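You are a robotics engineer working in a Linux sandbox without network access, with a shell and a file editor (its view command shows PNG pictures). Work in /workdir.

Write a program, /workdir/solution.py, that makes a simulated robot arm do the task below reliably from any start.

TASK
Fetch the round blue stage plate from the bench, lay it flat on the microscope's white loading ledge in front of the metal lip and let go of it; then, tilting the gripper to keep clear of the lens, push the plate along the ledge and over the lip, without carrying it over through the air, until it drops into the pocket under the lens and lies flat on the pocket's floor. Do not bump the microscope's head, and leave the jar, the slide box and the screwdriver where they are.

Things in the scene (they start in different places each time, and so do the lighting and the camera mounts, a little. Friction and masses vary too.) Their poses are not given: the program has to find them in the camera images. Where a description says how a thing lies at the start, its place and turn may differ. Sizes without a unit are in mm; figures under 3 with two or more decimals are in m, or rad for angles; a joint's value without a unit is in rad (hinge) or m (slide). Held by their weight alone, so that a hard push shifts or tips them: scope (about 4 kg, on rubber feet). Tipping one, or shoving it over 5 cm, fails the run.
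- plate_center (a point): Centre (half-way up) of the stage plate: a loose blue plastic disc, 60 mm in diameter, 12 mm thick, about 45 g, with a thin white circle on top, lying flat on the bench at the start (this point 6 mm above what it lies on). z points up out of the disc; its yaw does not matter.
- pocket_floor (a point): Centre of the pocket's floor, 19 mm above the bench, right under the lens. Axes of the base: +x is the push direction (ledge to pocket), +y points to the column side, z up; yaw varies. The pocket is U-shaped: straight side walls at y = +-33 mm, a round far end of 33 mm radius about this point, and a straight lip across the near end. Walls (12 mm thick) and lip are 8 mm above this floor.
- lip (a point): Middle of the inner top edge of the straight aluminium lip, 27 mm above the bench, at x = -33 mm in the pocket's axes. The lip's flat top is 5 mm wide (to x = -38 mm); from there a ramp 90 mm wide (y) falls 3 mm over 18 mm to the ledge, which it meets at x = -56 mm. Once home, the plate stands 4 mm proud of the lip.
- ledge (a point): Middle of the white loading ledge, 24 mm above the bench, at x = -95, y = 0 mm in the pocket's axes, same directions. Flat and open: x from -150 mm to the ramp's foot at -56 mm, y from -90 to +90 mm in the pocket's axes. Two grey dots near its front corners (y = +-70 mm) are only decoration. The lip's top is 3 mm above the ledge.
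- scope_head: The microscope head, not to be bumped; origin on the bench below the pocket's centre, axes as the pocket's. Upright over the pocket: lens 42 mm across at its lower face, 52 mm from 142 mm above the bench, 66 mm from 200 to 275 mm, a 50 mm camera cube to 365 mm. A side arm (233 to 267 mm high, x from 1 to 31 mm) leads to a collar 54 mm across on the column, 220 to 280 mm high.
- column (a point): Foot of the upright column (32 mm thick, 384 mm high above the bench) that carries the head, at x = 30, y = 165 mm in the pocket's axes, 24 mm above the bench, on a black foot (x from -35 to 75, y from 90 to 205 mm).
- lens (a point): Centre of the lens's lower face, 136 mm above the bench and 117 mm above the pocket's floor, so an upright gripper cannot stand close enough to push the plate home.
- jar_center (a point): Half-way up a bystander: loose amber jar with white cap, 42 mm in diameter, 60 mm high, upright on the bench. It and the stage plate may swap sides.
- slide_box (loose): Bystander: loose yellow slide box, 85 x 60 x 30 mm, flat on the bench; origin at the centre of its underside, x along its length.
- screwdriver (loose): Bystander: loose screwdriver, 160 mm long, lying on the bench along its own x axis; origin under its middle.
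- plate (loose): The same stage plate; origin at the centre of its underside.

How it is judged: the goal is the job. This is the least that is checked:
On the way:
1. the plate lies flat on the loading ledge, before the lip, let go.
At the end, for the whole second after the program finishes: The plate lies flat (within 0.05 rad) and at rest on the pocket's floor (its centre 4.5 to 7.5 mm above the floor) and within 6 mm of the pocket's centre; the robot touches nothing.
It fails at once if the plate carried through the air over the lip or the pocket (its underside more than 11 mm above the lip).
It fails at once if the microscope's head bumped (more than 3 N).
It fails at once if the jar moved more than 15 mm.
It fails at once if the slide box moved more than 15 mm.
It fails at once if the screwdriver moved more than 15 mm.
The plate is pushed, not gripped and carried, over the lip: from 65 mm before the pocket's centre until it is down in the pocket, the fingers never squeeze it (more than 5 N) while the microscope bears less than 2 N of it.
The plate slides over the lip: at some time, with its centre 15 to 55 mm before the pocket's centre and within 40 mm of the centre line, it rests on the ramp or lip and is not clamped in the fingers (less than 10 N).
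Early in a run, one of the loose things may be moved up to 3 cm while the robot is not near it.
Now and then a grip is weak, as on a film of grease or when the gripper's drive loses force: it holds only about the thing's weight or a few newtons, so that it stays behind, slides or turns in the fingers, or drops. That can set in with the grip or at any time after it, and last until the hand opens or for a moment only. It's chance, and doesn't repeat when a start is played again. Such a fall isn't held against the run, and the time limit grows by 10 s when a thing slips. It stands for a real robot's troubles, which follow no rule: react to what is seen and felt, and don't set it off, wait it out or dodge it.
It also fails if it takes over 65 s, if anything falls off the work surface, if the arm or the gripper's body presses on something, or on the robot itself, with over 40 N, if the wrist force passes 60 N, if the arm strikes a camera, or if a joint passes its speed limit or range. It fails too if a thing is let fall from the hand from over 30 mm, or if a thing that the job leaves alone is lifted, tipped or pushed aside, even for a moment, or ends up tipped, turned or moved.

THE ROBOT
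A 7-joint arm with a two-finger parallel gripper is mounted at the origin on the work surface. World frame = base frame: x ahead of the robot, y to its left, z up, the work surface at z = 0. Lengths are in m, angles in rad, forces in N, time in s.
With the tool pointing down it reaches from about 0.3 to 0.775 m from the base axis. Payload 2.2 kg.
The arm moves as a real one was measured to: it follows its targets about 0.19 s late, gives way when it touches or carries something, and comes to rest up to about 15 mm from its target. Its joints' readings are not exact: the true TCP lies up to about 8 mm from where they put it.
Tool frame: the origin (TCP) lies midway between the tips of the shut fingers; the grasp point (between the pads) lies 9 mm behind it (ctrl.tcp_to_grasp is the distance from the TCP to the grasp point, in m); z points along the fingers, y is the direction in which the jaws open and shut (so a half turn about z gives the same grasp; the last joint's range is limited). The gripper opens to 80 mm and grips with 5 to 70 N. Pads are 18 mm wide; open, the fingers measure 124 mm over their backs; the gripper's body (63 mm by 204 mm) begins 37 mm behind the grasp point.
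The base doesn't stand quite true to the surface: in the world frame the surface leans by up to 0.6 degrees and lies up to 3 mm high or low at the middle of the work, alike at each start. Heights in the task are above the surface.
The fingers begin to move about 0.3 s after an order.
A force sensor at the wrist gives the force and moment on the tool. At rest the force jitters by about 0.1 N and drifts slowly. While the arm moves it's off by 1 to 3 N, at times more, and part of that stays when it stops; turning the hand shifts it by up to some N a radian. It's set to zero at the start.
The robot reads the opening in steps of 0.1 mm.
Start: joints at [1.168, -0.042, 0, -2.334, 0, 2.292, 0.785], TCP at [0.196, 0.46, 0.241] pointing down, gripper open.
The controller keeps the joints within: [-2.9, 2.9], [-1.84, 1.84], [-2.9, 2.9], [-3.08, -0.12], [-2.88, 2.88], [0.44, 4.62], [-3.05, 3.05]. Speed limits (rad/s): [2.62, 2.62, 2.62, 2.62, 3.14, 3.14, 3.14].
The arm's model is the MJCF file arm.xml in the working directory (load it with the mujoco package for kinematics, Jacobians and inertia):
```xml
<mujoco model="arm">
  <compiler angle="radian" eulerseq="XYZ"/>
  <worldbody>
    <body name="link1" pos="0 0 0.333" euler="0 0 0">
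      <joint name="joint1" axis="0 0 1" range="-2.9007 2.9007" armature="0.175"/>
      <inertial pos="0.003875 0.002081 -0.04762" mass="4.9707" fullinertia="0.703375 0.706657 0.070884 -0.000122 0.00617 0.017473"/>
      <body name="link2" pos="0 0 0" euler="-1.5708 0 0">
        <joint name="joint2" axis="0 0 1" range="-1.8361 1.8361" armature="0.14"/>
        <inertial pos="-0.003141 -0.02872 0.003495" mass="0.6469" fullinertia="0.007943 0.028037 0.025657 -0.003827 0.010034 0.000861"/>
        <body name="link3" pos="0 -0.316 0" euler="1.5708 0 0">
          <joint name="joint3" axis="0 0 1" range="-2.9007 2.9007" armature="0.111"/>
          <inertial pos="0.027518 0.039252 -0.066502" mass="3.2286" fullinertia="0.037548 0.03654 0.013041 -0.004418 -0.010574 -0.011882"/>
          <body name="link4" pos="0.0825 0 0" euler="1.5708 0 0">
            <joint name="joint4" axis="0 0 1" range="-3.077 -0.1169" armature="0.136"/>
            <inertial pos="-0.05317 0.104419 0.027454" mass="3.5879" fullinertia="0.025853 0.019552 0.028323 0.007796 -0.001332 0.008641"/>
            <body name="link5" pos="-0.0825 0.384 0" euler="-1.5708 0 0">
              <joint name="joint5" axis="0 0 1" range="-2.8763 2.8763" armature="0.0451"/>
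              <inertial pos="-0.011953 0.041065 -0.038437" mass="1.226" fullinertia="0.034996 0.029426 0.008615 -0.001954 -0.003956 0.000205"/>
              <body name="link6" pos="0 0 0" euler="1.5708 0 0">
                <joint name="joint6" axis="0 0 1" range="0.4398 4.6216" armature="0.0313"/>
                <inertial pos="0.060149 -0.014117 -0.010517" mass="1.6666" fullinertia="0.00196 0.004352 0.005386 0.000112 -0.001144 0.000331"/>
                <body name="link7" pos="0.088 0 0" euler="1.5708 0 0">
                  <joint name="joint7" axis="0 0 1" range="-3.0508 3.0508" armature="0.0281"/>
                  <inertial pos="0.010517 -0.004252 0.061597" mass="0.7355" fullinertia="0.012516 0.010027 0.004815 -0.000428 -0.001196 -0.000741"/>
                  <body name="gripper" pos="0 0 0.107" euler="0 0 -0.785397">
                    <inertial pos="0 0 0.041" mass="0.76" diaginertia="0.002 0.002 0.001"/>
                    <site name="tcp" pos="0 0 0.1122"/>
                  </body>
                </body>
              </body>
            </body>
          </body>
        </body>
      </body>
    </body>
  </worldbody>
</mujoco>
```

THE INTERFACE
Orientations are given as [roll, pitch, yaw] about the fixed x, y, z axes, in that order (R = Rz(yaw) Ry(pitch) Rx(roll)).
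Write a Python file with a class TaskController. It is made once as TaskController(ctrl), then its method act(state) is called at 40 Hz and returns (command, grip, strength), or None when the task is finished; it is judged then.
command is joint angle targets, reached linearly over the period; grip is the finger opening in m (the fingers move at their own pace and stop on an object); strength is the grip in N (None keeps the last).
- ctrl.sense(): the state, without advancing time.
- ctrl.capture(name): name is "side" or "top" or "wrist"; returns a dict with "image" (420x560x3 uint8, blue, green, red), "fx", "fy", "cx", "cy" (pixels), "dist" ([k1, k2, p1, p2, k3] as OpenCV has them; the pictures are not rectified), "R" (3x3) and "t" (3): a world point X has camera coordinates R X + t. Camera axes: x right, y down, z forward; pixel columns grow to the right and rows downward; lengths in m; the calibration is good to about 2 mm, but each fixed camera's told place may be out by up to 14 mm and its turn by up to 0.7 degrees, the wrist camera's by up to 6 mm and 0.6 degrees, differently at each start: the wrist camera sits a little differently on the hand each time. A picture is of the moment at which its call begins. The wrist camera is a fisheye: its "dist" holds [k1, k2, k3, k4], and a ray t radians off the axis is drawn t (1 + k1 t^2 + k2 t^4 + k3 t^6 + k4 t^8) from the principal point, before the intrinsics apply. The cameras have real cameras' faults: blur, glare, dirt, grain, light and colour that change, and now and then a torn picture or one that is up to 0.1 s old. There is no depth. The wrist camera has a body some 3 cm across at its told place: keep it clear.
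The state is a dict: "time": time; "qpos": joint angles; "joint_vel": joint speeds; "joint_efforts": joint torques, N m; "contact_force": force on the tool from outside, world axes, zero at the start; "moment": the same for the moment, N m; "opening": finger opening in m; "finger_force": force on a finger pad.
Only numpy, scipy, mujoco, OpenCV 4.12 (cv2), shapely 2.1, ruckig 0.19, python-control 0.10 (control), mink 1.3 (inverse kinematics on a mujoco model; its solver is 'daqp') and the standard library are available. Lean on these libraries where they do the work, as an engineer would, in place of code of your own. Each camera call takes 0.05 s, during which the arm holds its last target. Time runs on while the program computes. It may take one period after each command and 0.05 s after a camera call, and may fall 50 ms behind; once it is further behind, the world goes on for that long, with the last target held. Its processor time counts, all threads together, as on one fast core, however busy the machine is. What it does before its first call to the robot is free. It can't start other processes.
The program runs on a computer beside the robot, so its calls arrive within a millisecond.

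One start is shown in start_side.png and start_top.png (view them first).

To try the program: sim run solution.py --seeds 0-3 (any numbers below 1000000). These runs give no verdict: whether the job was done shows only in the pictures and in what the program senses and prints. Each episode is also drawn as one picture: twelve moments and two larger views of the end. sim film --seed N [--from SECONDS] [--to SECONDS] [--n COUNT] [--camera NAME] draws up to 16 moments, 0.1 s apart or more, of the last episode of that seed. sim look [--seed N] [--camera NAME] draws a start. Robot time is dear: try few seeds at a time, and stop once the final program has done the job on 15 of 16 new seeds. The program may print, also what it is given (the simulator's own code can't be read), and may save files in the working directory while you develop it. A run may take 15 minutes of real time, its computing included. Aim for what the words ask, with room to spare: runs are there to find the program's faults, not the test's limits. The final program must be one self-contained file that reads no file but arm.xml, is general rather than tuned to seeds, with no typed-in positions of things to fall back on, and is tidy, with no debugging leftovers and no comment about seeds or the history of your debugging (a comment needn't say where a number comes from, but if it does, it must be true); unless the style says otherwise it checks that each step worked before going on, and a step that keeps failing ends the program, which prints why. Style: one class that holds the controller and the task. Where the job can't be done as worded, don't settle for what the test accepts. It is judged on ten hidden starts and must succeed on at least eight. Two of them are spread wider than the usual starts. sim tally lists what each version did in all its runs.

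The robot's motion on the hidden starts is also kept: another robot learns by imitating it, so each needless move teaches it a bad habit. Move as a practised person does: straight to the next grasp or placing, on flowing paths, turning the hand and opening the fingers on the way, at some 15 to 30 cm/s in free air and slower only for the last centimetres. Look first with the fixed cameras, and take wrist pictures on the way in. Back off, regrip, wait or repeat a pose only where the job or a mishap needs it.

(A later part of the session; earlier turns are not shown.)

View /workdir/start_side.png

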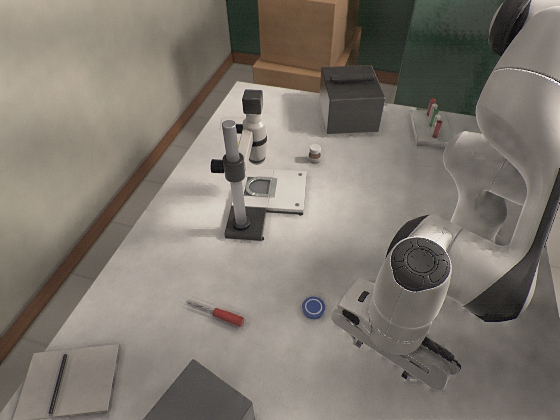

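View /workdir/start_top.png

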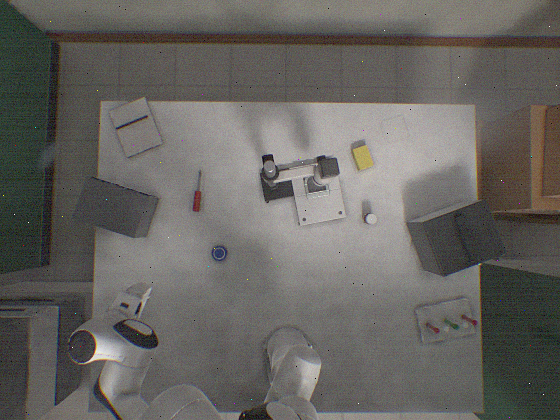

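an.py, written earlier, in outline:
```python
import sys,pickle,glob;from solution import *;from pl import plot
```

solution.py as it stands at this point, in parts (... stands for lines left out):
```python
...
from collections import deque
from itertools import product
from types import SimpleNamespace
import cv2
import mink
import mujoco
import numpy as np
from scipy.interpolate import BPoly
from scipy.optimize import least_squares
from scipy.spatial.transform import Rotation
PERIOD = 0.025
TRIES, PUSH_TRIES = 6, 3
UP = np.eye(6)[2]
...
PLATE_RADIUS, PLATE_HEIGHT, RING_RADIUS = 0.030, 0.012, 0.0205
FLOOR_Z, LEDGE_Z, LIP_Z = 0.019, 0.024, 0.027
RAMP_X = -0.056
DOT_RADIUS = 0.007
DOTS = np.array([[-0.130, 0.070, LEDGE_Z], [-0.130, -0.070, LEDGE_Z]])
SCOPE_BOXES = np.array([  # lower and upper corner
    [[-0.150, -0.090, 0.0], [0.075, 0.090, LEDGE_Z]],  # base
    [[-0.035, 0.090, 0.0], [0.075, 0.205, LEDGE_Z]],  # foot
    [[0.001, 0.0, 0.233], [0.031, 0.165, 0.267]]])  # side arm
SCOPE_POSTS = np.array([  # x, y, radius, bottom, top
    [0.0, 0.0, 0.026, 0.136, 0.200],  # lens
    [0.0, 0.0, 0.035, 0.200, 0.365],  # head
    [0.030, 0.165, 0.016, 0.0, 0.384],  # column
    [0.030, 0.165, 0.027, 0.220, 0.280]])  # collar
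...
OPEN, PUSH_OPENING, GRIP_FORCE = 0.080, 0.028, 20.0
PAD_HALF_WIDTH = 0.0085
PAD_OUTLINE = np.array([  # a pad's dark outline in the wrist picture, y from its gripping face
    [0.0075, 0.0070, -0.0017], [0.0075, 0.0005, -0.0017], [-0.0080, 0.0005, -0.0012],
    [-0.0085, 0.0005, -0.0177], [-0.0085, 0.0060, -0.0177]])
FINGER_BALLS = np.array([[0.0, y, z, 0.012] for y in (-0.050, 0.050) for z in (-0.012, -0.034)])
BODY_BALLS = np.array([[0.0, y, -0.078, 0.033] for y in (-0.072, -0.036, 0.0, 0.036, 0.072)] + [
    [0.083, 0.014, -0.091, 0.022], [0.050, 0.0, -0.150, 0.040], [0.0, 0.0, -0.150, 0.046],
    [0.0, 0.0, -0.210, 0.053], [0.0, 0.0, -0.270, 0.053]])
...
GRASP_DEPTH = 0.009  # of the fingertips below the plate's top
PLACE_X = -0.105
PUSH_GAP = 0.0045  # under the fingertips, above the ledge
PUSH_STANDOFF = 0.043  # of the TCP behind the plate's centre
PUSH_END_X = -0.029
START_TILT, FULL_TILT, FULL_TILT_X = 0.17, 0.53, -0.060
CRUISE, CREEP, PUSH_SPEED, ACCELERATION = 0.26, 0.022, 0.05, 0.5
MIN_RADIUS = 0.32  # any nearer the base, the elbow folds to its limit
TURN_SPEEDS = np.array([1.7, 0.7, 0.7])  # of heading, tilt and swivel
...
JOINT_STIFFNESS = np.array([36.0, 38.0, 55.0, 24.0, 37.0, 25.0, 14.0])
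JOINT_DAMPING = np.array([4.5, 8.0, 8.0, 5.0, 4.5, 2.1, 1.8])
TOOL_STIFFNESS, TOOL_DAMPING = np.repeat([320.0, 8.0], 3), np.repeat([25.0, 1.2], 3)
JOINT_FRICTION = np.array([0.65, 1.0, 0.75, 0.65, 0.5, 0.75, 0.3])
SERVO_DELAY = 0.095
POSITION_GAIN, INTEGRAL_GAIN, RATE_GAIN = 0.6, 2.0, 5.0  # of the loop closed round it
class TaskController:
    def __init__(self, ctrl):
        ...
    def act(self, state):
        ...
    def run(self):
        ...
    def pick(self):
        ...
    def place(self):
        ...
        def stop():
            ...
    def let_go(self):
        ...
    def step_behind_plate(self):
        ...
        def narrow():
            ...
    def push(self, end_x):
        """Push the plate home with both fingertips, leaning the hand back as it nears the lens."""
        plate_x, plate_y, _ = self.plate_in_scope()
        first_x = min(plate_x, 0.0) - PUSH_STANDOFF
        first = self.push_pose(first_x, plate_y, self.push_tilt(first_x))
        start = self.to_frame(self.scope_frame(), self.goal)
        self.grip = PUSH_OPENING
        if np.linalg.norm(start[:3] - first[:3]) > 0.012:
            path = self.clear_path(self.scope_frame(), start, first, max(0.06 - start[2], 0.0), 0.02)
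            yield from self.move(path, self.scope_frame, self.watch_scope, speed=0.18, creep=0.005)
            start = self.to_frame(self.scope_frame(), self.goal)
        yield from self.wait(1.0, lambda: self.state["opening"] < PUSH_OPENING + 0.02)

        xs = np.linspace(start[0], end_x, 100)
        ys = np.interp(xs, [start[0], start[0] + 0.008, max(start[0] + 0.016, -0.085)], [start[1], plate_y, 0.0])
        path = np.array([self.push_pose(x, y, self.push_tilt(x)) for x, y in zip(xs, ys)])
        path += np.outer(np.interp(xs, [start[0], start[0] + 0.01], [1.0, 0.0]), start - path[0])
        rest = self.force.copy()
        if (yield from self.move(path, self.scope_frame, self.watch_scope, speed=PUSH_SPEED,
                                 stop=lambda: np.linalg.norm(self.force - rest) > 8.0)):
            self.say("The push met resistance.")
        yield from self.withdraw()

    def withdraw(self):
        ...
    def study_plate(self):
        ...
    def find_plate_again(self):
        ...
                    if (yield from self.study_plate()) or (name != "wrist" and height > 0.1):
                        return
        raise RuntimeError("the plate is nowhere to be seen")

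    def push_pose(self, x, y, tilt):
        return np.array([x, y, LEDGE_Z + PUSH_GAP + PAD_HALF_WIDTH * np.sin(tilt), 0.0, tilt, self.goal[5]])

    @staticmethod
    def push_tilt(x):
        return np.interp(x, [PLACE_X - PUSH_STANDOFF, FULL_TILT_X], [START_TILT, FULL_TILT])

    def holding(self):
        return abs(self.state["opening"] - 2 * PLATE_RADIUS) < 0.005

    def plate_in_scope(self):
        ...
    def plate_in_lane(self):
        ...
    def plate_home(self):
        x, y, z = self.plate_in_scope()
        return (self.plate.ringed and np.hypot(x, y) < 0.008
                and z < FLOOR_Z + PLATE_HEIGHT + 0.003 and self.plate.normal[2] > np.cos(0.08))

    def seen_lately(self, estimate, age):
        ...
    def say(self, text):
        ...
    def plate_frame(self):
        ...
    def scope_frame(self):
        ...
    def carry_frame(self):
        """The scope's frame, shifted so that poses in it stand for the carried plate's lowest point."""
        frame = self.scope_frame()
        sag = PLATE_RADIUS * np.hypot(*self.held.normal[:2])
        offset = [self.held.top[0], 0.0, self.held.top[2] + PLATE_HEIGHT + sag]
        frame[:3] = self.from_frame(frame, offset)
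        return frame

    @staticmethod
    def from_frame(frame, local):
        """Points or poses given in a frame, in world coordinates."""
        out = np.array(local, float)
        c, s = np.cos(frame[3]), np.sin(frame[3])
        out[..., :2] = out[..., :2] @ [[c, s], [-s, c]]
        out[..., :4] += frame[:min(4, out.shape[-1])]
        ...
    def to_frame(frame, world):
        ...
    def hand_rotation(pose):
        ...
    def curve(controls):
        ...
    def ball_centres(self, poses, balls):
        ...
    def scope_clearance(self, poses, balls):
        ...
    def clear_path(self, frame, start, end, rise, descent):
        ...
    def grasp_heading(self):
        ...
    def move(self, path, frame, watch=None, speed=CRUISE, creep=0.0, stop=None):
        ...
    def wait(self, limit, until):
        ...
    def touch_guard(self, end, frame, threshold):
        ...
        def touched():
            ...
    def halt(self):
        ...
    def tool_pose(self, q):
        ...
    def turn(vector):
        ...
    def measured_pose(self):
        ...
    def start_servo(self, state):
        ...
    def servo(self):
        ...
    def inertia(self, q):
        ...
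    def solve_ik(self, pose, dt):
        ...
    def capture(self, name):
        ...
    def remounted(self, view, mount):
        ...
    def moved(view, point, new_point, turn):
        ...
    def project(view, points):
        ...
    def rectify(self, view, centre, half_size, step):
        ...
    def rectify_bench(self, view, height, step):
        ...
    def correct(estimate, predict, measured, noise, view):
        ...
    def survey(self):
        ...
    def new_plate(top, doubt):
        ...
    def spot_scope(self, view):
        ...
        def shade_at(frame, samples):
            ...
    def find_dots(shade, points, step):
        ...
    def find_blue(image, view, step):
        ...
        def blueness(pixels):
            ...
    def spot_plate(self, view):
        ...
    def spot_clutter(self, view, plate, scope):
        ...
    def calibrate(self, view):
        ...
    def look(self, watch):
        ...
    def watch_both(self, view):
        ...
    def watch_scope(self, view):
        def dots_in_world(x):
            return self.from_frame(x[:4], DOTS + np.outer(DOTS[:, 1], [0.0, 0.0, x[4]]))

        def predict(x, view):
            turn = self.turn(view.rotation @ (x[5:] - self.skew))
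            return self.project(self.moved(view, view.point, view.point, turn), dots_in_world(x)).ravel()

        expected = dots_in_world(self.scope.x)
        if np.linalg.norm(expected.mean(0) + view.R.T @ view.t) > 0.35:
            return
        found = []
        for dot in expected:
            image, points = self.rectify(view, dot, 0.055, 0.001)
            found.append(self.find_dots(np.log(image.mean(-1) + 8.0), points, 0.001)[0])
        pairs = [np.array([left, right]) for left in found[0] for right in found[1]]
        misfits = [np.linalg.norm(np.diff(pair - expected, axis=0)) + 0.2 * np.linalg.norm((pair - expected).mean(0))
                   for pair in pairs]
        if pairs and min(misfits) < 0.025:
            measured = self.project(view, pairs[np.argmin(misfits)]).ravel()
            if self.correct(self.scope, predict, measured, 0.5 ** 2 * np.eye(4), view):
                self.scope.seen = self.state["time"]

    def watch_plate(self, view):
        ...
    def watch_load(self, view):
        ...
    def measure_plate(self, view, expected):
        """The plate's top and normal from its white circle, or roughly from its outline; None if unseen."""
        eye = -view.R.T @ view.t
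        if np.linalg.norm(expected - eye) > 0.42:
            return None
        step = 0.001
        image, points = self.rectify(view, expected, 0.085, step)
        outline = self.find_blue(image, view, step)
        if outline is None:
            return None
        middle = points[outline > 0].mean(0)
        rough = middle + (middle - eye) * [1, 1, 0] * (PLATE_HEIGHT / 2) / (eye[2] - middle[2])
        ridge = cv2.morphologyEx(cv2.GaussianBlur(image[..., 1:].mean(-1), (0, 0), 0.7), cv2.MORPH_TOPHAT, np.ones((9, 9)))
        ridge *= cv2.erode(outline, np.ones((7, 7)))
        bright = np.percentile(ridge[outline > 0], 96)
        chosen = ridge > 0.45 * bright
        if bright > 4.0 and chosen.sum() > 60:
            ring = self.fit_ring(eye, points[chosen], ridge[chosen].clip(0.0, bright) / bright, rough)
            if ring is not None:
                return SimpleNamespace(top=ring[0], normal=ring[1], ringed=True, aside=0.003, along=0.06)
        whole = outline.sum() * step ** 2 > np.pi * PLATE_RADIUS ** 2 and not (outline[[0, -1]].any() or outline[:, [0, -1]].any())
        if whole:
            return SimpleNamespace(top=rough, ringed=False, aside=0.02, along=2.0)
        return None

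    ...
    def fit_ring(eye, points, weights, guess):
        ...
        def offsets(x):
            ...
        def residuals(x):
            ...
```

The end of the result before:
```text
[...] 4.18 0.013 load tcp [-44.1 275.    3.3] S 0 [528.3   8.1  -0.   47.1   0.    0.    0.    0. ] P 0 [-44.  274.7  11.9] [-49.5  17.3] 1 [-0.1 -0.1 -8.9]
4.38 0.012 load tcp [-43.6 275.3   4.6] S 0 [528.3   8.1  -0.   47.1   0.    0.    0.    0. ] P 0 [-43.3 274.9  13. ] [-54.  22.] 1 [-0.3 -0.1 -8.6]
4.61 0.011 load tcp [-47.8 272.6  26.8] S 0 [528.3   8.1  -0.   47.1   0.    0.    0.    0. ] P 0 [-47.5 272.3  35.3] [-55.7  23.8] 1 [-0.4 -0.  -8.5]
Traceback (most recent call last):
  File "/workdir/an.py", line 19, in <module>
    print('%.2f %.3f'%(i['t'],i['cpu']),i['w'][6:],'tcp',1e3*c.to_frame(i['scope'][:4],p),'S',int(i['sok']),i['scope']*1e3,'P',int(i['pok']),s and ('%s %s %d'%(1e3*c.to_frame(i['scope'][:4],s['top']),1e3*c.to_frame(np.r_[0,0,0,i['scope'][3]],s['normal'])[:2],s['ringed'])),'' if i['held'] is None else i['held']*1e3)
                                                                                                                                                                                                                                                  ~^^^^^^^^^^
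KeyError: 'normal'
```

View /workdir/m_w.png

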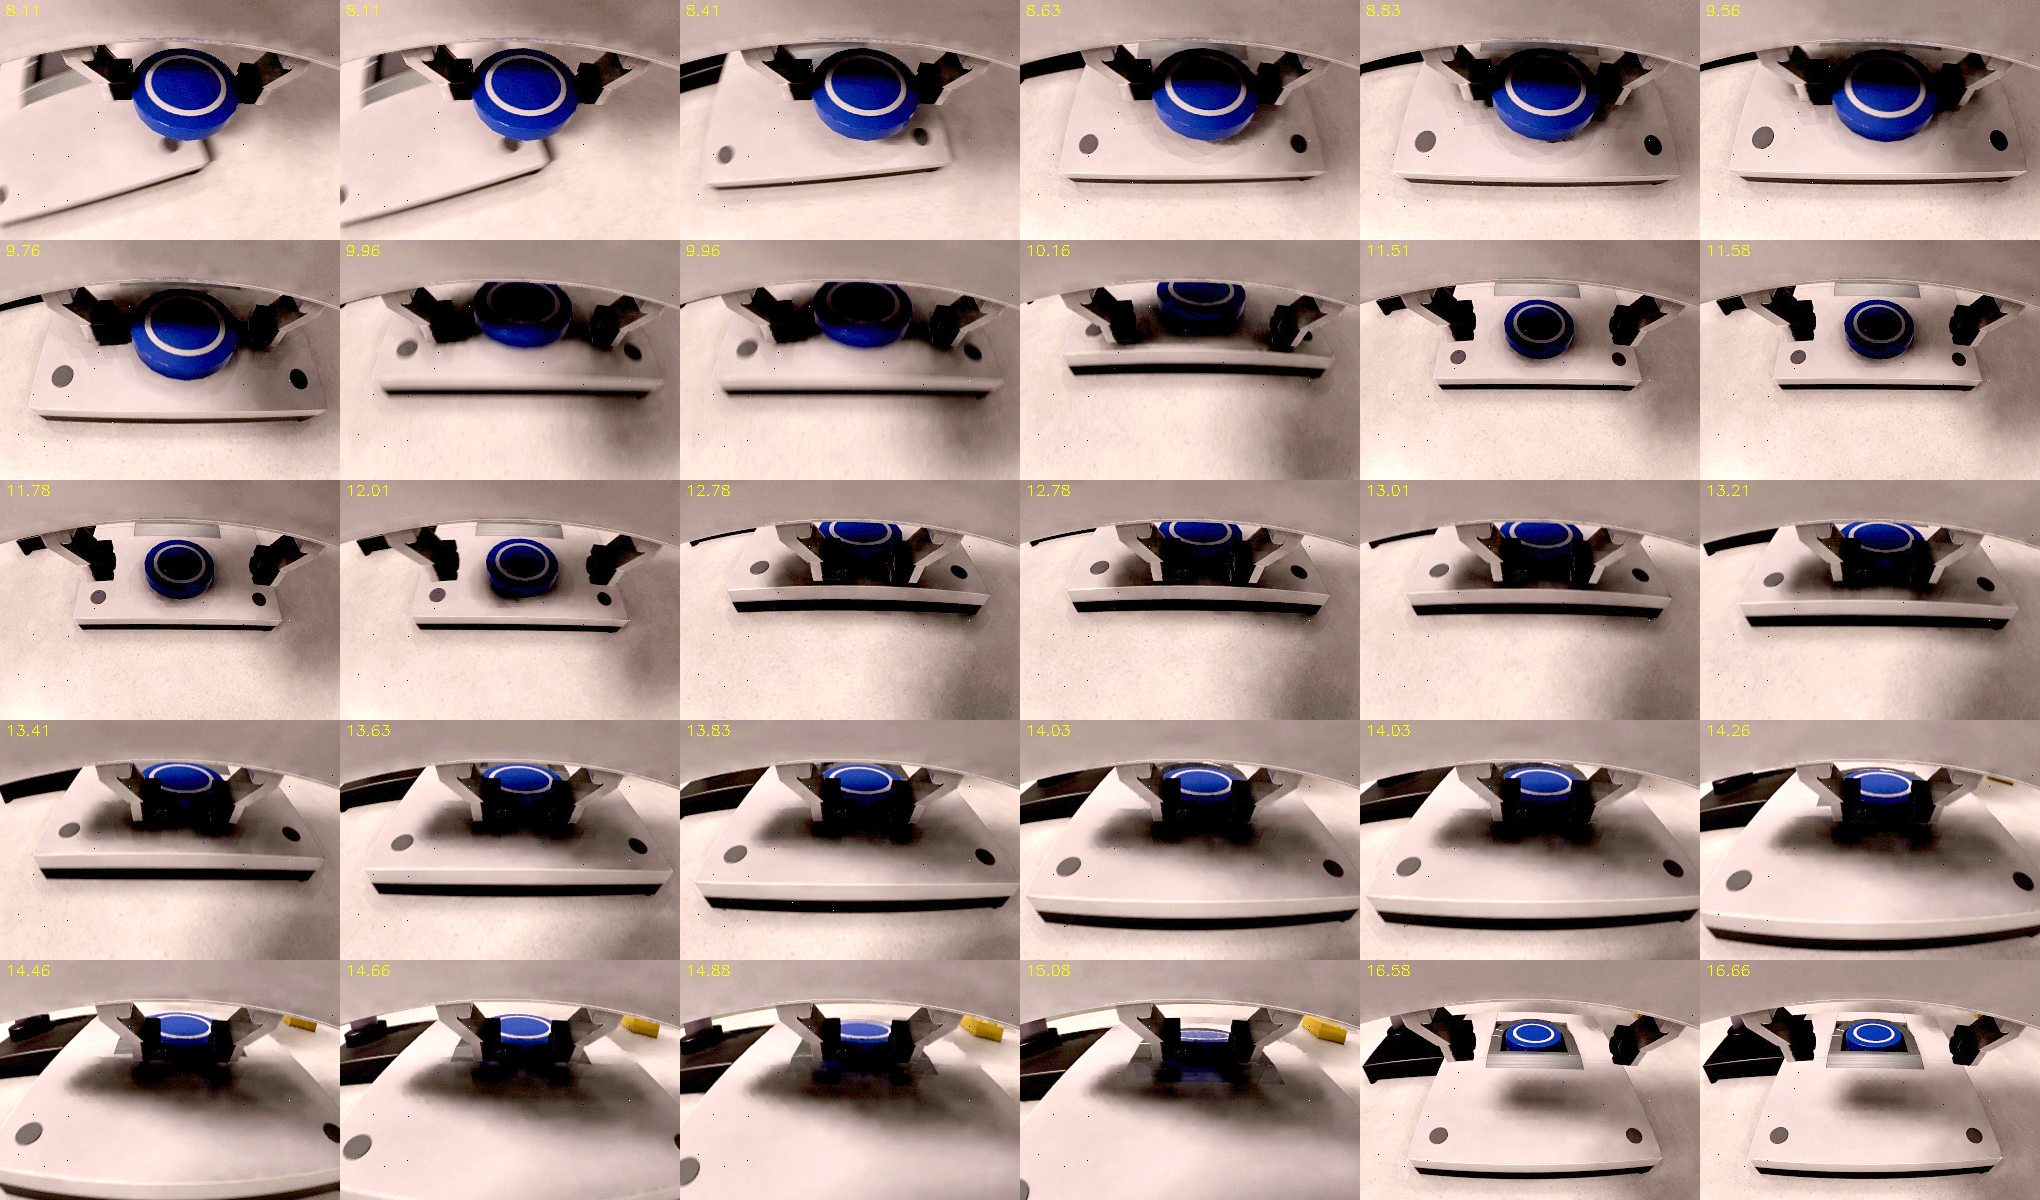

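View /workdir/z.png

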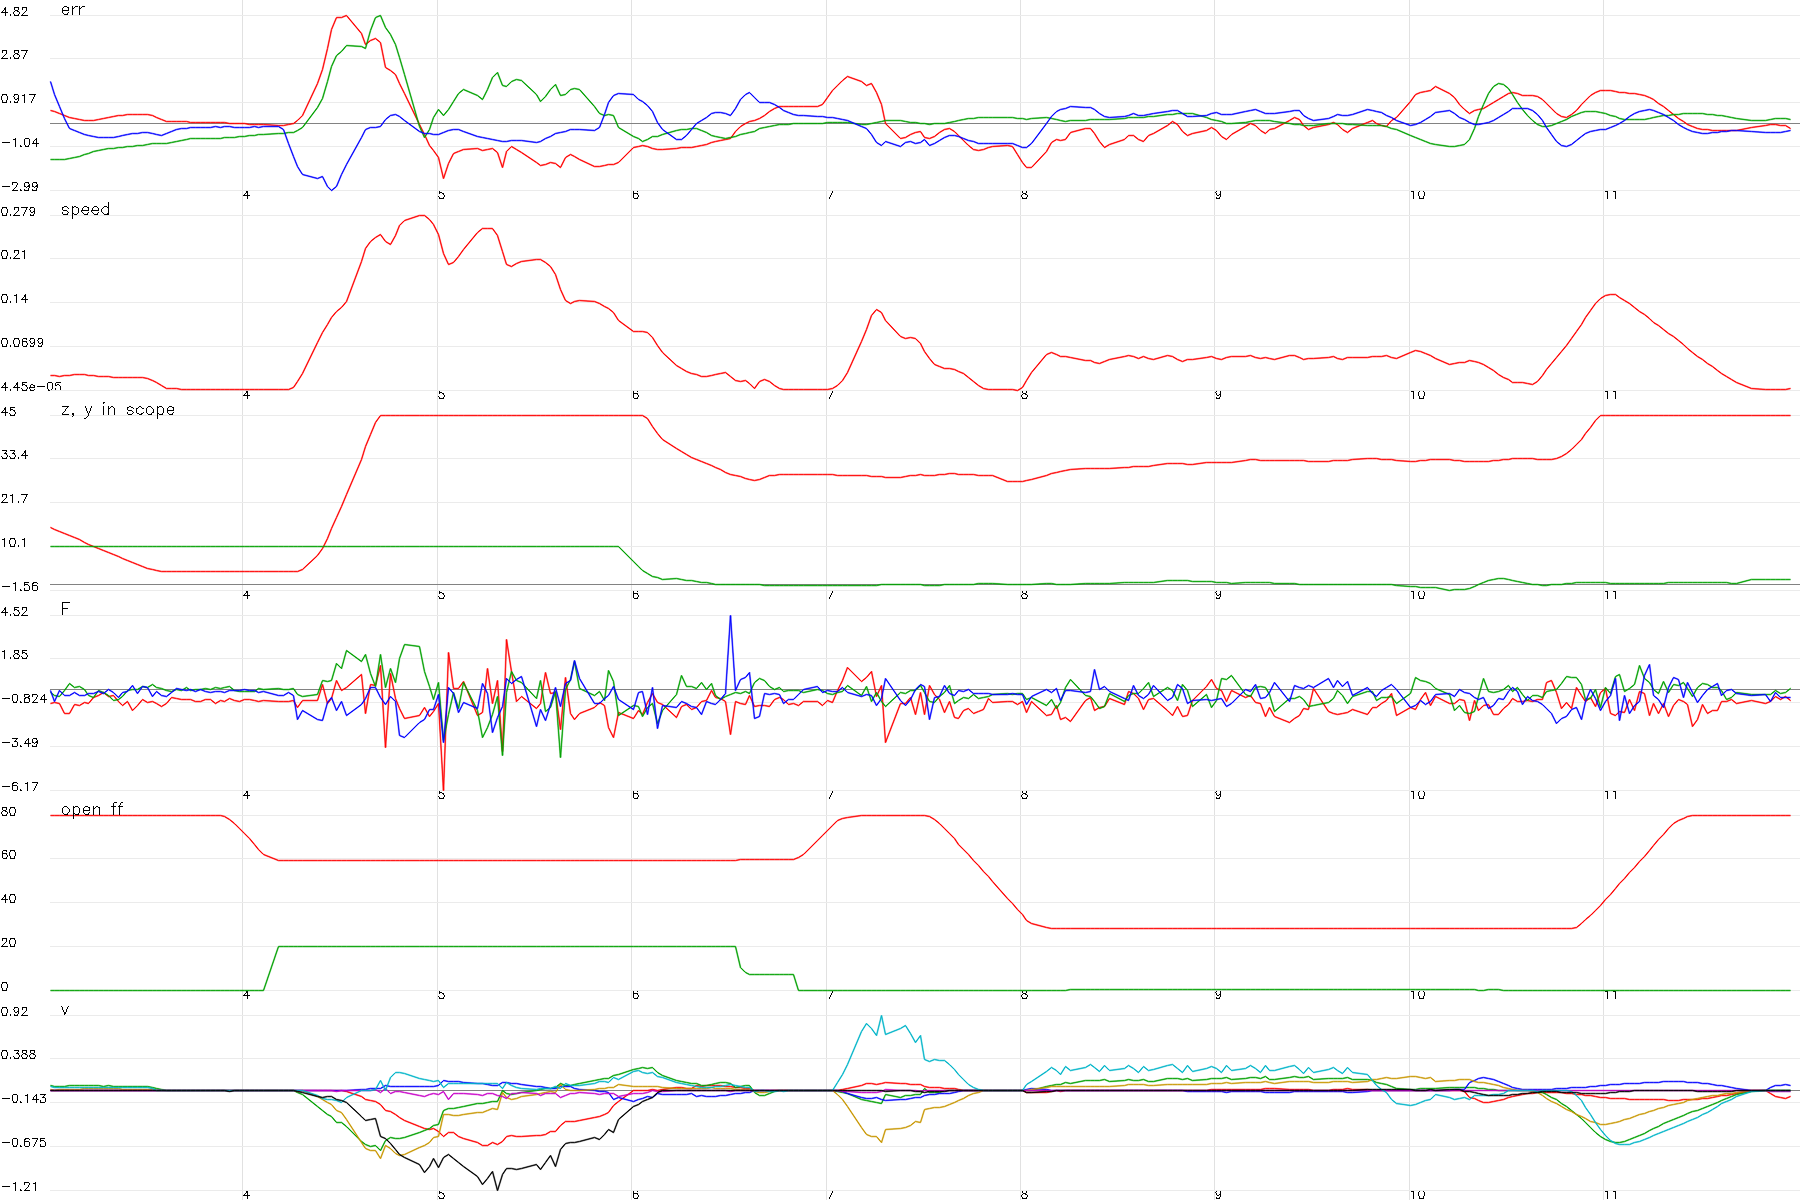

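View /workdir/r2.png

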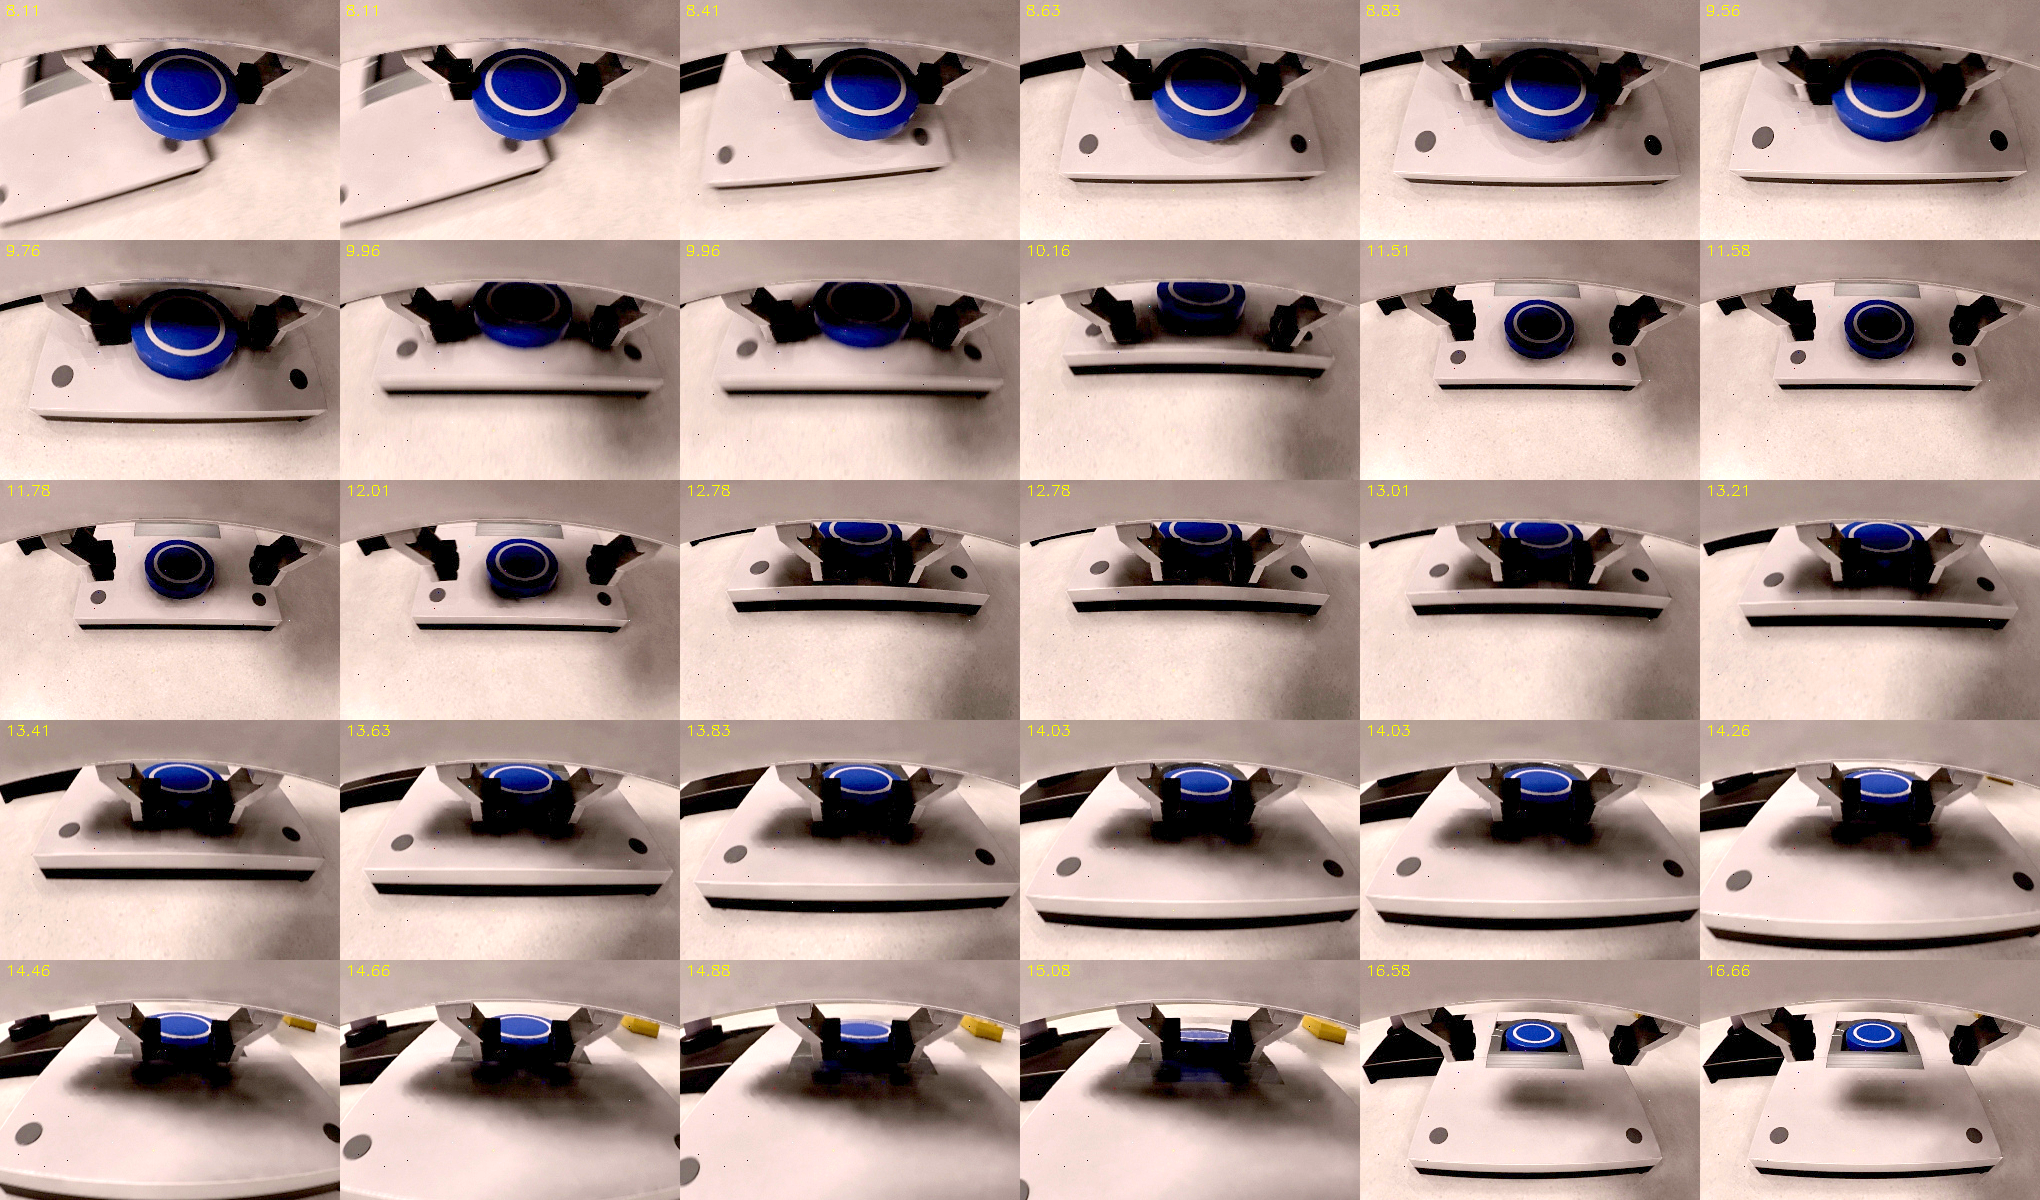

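```bash
cd /workdir; python - <<'E'
s=open('solution.py').read()
def rep(a,b,n=1):
    global s
    assert s.count(a)>=1,a
    s=s.replace(a,b)
a=s.index("        outline = self.find_blue(image, view, step)\n");b=s.index("    @staticmethod\n    def fit_ring")
s=s[:a]+'''        ring = self.find_ring(image, points, eye, step)
        if ring is not None:
            return SimpleNamespace(top=ring[0], normal=ring[1], ringed=True, aside=0.003, along=0.06)
        outline = self.find_blue(image, view, step)
        if outline is None or outline.sum() * step ** 2 < np.pi * PLATE_RADIUS ** 2 or outline.sum() > outline[1:-1, 1:-1].sum():
            return None
        middle = points[outline > 0].mean(0)
        top = middle + (middle - eye) * [1, 1, 0] * (PLATE_HEIGHT / 2) / (eye[2] - middle[2])
        return SimpleNamespace(top=top, ringed=False, aside=0.02, along=2.0)

    def find_ring(self, image, points, eye, step):
        """Centre and normal of the plate's white circle, or None. Works on contrast, so also in deep shade."""
        shade = np.log(cv2.GaussianBlur(image[..., 1:].mean(-1), (0, 0), 0.7) + 8.0)
        ridge = cv2.morphologyEx(shade, cv2.MORPH_TOPHAT, np.ones((9, 9)))
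        radius = round(RING_RADIUS / step)
        band = cv2.circle(np.zeros((2 * radius + 13,) * 2, np.float32), (radius + 6,) * 2, radius, 1.0, 6)
        match = cv2.filter2D(np.sqrt(ridge), -1, cv2.GaussianBlur(band, (0, 0), 1.5), borderType=cv2.BORDER_CONSTANT)
        guess = points[np.unravel_index(match.argmax(), match.shape)]
        off_ring = np.abs(np.linalg.norm(points - guess, axis=-1) - RING_RADIUS)
        bright = np.percentile(ridge[off_ring < 0.005], 85)
        chosen = (off_ring < 0.007) & (ridge > 0.4 * bright)
        if bright < 0.12 or chosen.sum() < 100:
            return None
        return self.fit_ring(eye, points[chosen], ridge[chosen].clip(0.0, bright) / bright, guess)

'''+s[b:]
rep("""            measured = self.project(view, pairs[np.argmin(misfits)]).ravel()
            if self.correct(self.scope, predict, measured, 0.5 ** 2 * np.eye(4), view):""","""            pair = pairs[np.argmin(misfits)]
            pixels = 0.25 + 0.0003 * view.fx / np.linalg.norm(pair + view.R.T @ view.t, axis=1)
            if self.correct(self.scope, predict, self.project(view, pair).ravel(), np.diag(np.repeat(pixels, 2)) ** 2, view):""")
rep("        if np.linalg.norm(expected.mean(0) + view.R.T @ view.t) > 0.35:\n            return\n","""        rays = expected @ view.R.T + view.t
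        distances = np.linalg.norm(rays, axis=1)
        if distances.max() > 0.38 or (rays[:, 2] / distances).min() < np.cos(0.9):  # too far, or at the lens's rim
            return
""")
rep("view.fx / np.linalg.norm(pair + view.R.T @ view.t, axis=1)","view.fx / distances")
rep("z < FLOOR_Z + PLATE_HEIGHT + 0.003 and self.plate.normal[2] > np.cos(0.08))","z < FLOOR_Z + PLATE_HEIGHT + 0.005 and self.plate.normal[2] > np.cos(0.07))")
open('solution.py','w').write(s)
E
sed -i "s/s\['normal'\]/s.get('normal',np.zeros(3))/" an.py
cat > re.py.txt <<'E'
E
cat > replay.py <<'E'
from an import *
import time
for f in sys.argv[1:]:
    D=load(f);print(f);out=[]
    for i in D['ims']:
        if 'w' not in i or i['w']=='watch_scope':continue
        v=SimpleNamespace(**i['view']);e=i['plate'] if i['held'] is None else v.point+v.rotation@i['held']
        t=time.process_time();s=c.measure_plate(v,e);t=time.process_time()-t
        old=i['sight'];eye=-v.R.T@v.t;d=e-eye;h=d[:2]/np.linalg.norm(d[:2])
        out.append('%5.2f %-5s d%3d a%2d old %s new %s %s'%(i['t'],i['w'][6:],1e3*np.linalg.norm(d),np.degrees(np.arccos(-d[2]/np.linalg.norm(d))),'-' if not old else int(old['ringed']),'-' if not s else int(s.ringed),'' if not(s and s.ringed) else '%s lean %4.0f %4.0f'%((s.top-e)*1e3,1e3*s.normal[:2]@h,1e3*s.normal[:2]@[-h[1],h[0]])))
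    n=(len(out)+1)//2
    for a,b in zip(out[:n],out[n:]+['']):print(a.ljust(75),b)
E
rm re.py.txt; python replay.py data/run_1799215311707.pkl data/run_1799215315546.pkl;python an.py data/run_1799215315546.pkl 4.9 12 | cut -c1-200
```

View /workdir/m_w.png

```text
data/run_1799215311707.pkl
 3.11 plate d415 a52 old - new -                                             8.41 load  d118 a42 old - new 1 [-0.1  0.1  0.2] lean  -13  -21
 3.41 plate d353 a46 old - new -                                             8.63 load  d118 a42 old - new - 
 3.71 plate d287 a39 old - new -                                             8.83 load  d118 a42 old - new - 
 4.01 plate d242 a37 old 1 new 1 [ 0.2 -1.4 -1.4] lean  -56  -26             9.56 both  d119 a42 old - new - 
 4.31 plate d181 a31 old 1 new 1 [ 0.1 -0.6 -0.9] lean  -62  -32             9.76 both  d119 a42 old - new - 
 4.61 plate d140 a34 old 1 new 1 [-0.1 -0.2 -0.6] lean  -50  -17             9.96 both  d132 a52 old - new 1 [ 1.9 -0.2 -0.7] lean  -70   -1
 4.81 plate d130 a37 old 1 new 1 [-0.  -0.  -0.1] lean  -31  -16            10.16 both  d149 a59 old - new - 
 7.21 load  d118 a42 old 1 new 1 [-0.  -0.  -0.2] lean  -30  -17            11.51 both  d187 a42 old 1 new 1 [ 0.1 -0.1 -0.1] lean  -43  -10
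 7.51 load  d118 a42 old 1 new 1 [ 0.   0.  -0.1] lean  -24  -17            11.58 both  d187 a42 old 1 new 1 [ 0.2 -0.1 -0.2] lean  -43  -12
 7.81 load  d118 a42 old 1 new 1 [-0.  0. -0.] lean  -18  -17               16.58 both  d239 a62 old 1 new 1 [ 0.9 -0.2 -0.5] lean  -32   -8
 8.11 load  d118 a42 old - new 1 [ 0.1  0.  -0.1] lean  -12  -18            16.66 both  d239 a62 old 1 new 1 [ 1.  -0.2 -0.6] lean  -32   -9
data/run_1799215315546.pkl
 1.11 plate d424 a42 old 1 new -                                             5.51 load  d118 a45 old 0 new 1 [-0.8  0.2  0.9] lean  -33  -14
 1.41 plate d366 a39 old 0 new 1 [-7.7 12.7 17.5] lean  -15  -25             5.81 load  d117 a45 old 1 new 1 [-0.2 -0.   0.2] lean  -36  -20
 1.71 plate d286 a35 old 1 new 1 [-1.9  1.9  3.4] lean  -48  -15             6.01 load  d117 a45 old 1 new 1 [-0.2  0.   0.2] lean  -38  -24
 2.01 plate d230 a29 old 1 new 1 [-0.3  0.2  0.3] lean  -72  -18             6.23 load  d117 a45 old 1 new 1 [-0.1 -0.   0.1] lean  -40  -24
 2.31 plate d176 a29 old 1 new 1 [-0.1  0.   0.1] lean  -79  -10             6.96 both  d117 a45 old 1 new 1 [-0.2 -0.   0.1] lean  -48  -10
 2.51 plate d151 a33 old 1 new 1 [-0.1  0.   0.3] lean  -59  -14             7.18 both  d118 a46 old 1 new 1 [-0.1 -0.  -0. ] lean  -51  -11
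 2.71 plate d135 a37 old 1 new 1 [ 0.  -0.   0.3] lean  -56  -20             7.38 both  d134 a56 old 1 new 1 [ 0.7 -0.  -0.3] lean  -53   -9
 2.91 plate d127 a40 old 1 new 1 [-0.1  0.1  0.3] lean  -43  -13            11.76 both  d237 a64 old 1 new 1 [ 1.2 -0.  -0.6] lean  -36    7
 4.18 load  d117 a45 old 1 new 1 [-0.3  0.3  0.5] lean  -38  -17            11.83 both  d237 a64 old 1 new 1 [ 0.9 -0.  -0.5] lean  -34    7
 4.38 load  d118 a45 old 1 new 1 [-0.5  0.4  0.7] lean  -40  -20            15.06 both  d238 a64 old 1 new 1 [ 0.7 -0.  -0.4] lean  -31   13
 4.61 load  d118 a45 old 1 new 1 [-0.5  0.3  0.7] lean  -44  -24            15.13 both  d238 a64 old 1 new 1 [ 0.8 -0.1 -0.4] lean  -31   13
 4.91 load  d118 a45 old 0 new 1 [-0.6  0.3  0.8] lean  -39  -24            18.41 both  d239 a64 old 1 new 1 [ 0.5 -0.1 -0.2] lean  -28   18
 5.21 load  d118 a45 old - new 1 [-0.8  0.3  1. ] lean  -35  -16            18.48 both  d239 a64 old 1 new 1 [ 0.8 -0.1 -0.4] lean  -29   18
4.91 0.015 load tcp [-93.1 223.6  58.9] S 1 [532.6   9.9  -1.   40.8   0.6   1.6  -0.7 -34. ] P 0 [-88.4 220.7  67.4] [0. 0.] 0 [-0.4 -0.  -8.5]
5.21 0.016 load tcp [-112.3  152.4   67.3] S 1 [532.4  11.9  -0.4  40.9   0.9   1.8  -1.2 -33.4] P 0 None [-0.4 -0.  -8.5]
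5.51 0.013 load tcp [-111.    83.2   65.6] S 1 [531.5  12.    0.6  39.8   1.    2.6  -2.  -31.6] P 0 [-106.1   82.3   74.1] [0. 0.] 0 [-0.4 -0.  -8.5]
5.81 0.016 load tcp [-107.5   32.2   62. ] S 1 [531.7  10.7  -1.1  39.9   0.4  -0.6  -2.  -30.9] P 0 [-107.9   32.3   71.4] [-32.  -13.9] 1 [ 0.1  0.  -9. ]
6.01 0.012 load tcp [-106.4    9.2   53.8] S 1 [531.7   9.4  -1.7  39.3  -0.1  -1.5  -1.5 -31.4] P 0 [-106.5    9.1   62.8] [-41.7 -16.2] 1 [ 0.1 -0.  -9. ]
6.23 0.015 load tcp [-106.4    1.7   38.3] S 1 [532.    8.9  -2.8  39.7  -1.3  -5.7  -3.8 -30. ] P 0 [-106.6    1.7   47.6] [-38.  -14.2] 1 [ 0.2 -0.  -9.1]
6.96 0.013 both tcp [-104.6   -0.3   29.1] S 0 [532.    8.9  -2.8  39.7  -1.3  -5.7  -3.8 -30. ] P 1 [-105.1   -0.2   38.1] [-45.2   1.8] 1 
7.18 0.015 both tcp [-106.4   -0.3   28.9] S 0 [532.    8.9  -2.8  39.7  -1.3  -5.7  -3.8 -30. ] P 1 [-105.3   -0.1   38.3] [-44.7   0.4] 1 
7.38 0.012 both tcp [-126.2   -0.1   28.2] S 0 [532.    8.9  -2.8  39.7  -1.3  -5.7  -3.8 -30. ] P 1 [-105.    -0.1   38.9] [-37.8  -3.3] 1 
7.93 0.006 scope tcp [-148.8   -0.1   27.4] S 1 [531.3   9.3  -1.2  41.4   0.7  -2.6  -0.4 -30.5] P 0 None 
8.13 0.008 scope tcp [-147.2    0.    28. ] S 1 [531.1   9.2  -1.1  41.4   0.8  -2.4  -0.2 -30.6] P 0 None 
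8.33 0.005 scope tcp [-136.7    0.    30.6] S 1 [531.    9.1  -1.1  41.2   0.7  -2.5  -0.2 -30.3] P 0 None 
8.53 0.005 scope tcp [-127.5    0.3   30.9] S 1 [530.8   8.9  -1.2  40.7   0.5  -2.4  -0.  -29.5] P 0 None 
8.76 0.007 scope tcp [-116.     0.8   31.9] S 1 [530.8   8.4  -1.6  41.    1.1  -2.8   0.5 -30.6] P 0 None 
8.96 0.007 scope tcp [-106.4    0.9   32.3] S 1 [531.1   8.2  -2.   41.1   1.4  -3.    1.  -31.2] P 0 None 
9.16 0.005 scope tcp [-96.5   0.4  32.9] S 1 [531.3   8.1  -2.4  41.4   1.9  -3.8   1.6 -32.5] P 0 None 
9.38 0.004 scope tcp [-85.    0.2  32.9] S 0 [531.3   8.1  -2.4  41.4   1.9  -3.8   1.6 -32.5] P 0 None 
9.58 0.004 scope tcp [-74.8  -0.   32.6] S 0 [531.3   8.1  -2.4  41.4   1.9  -3.8   1.6 -32.5] P 0 None 
9.78 0.004 scope tcp [-64.8  -0.1  33.2] S 0 [531.3   8.1  -2.4  41.4   1.9  -3.8   1.6 -32.5] P 0 None 
10.01 0.005 scope tcp [-53.1  -0.4  32.8] S 0 [531.3   8.1  -2.4  41.4   1.9  -3.8   1.6 -32.5] P 0 None 
10.21 0.008 scope tcp [-40.2  -1.5  33.1] S 1 [529.8   8.6  -2.2  45.7  -0.    6.    4.  -27.5] P 0 None 
11.76 0.013 both tcp [-107.4    1.2   75.9] S 1 [532.4   7.7  -2.5  45.3  -0.2   8.3   5.9 -30.4] P 1 [-0.5 -0.3 35.1] [-28.    8.3] 1 
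11.83 0.017 both tcp [-107.5    1.2   76.1] S 1 [532.4   7.6  -2.6  45.   -0.3   9.    5.9 -31. ] P 1 [-0.5 -0.1 35.1] [-27.5   9.4] 1
```

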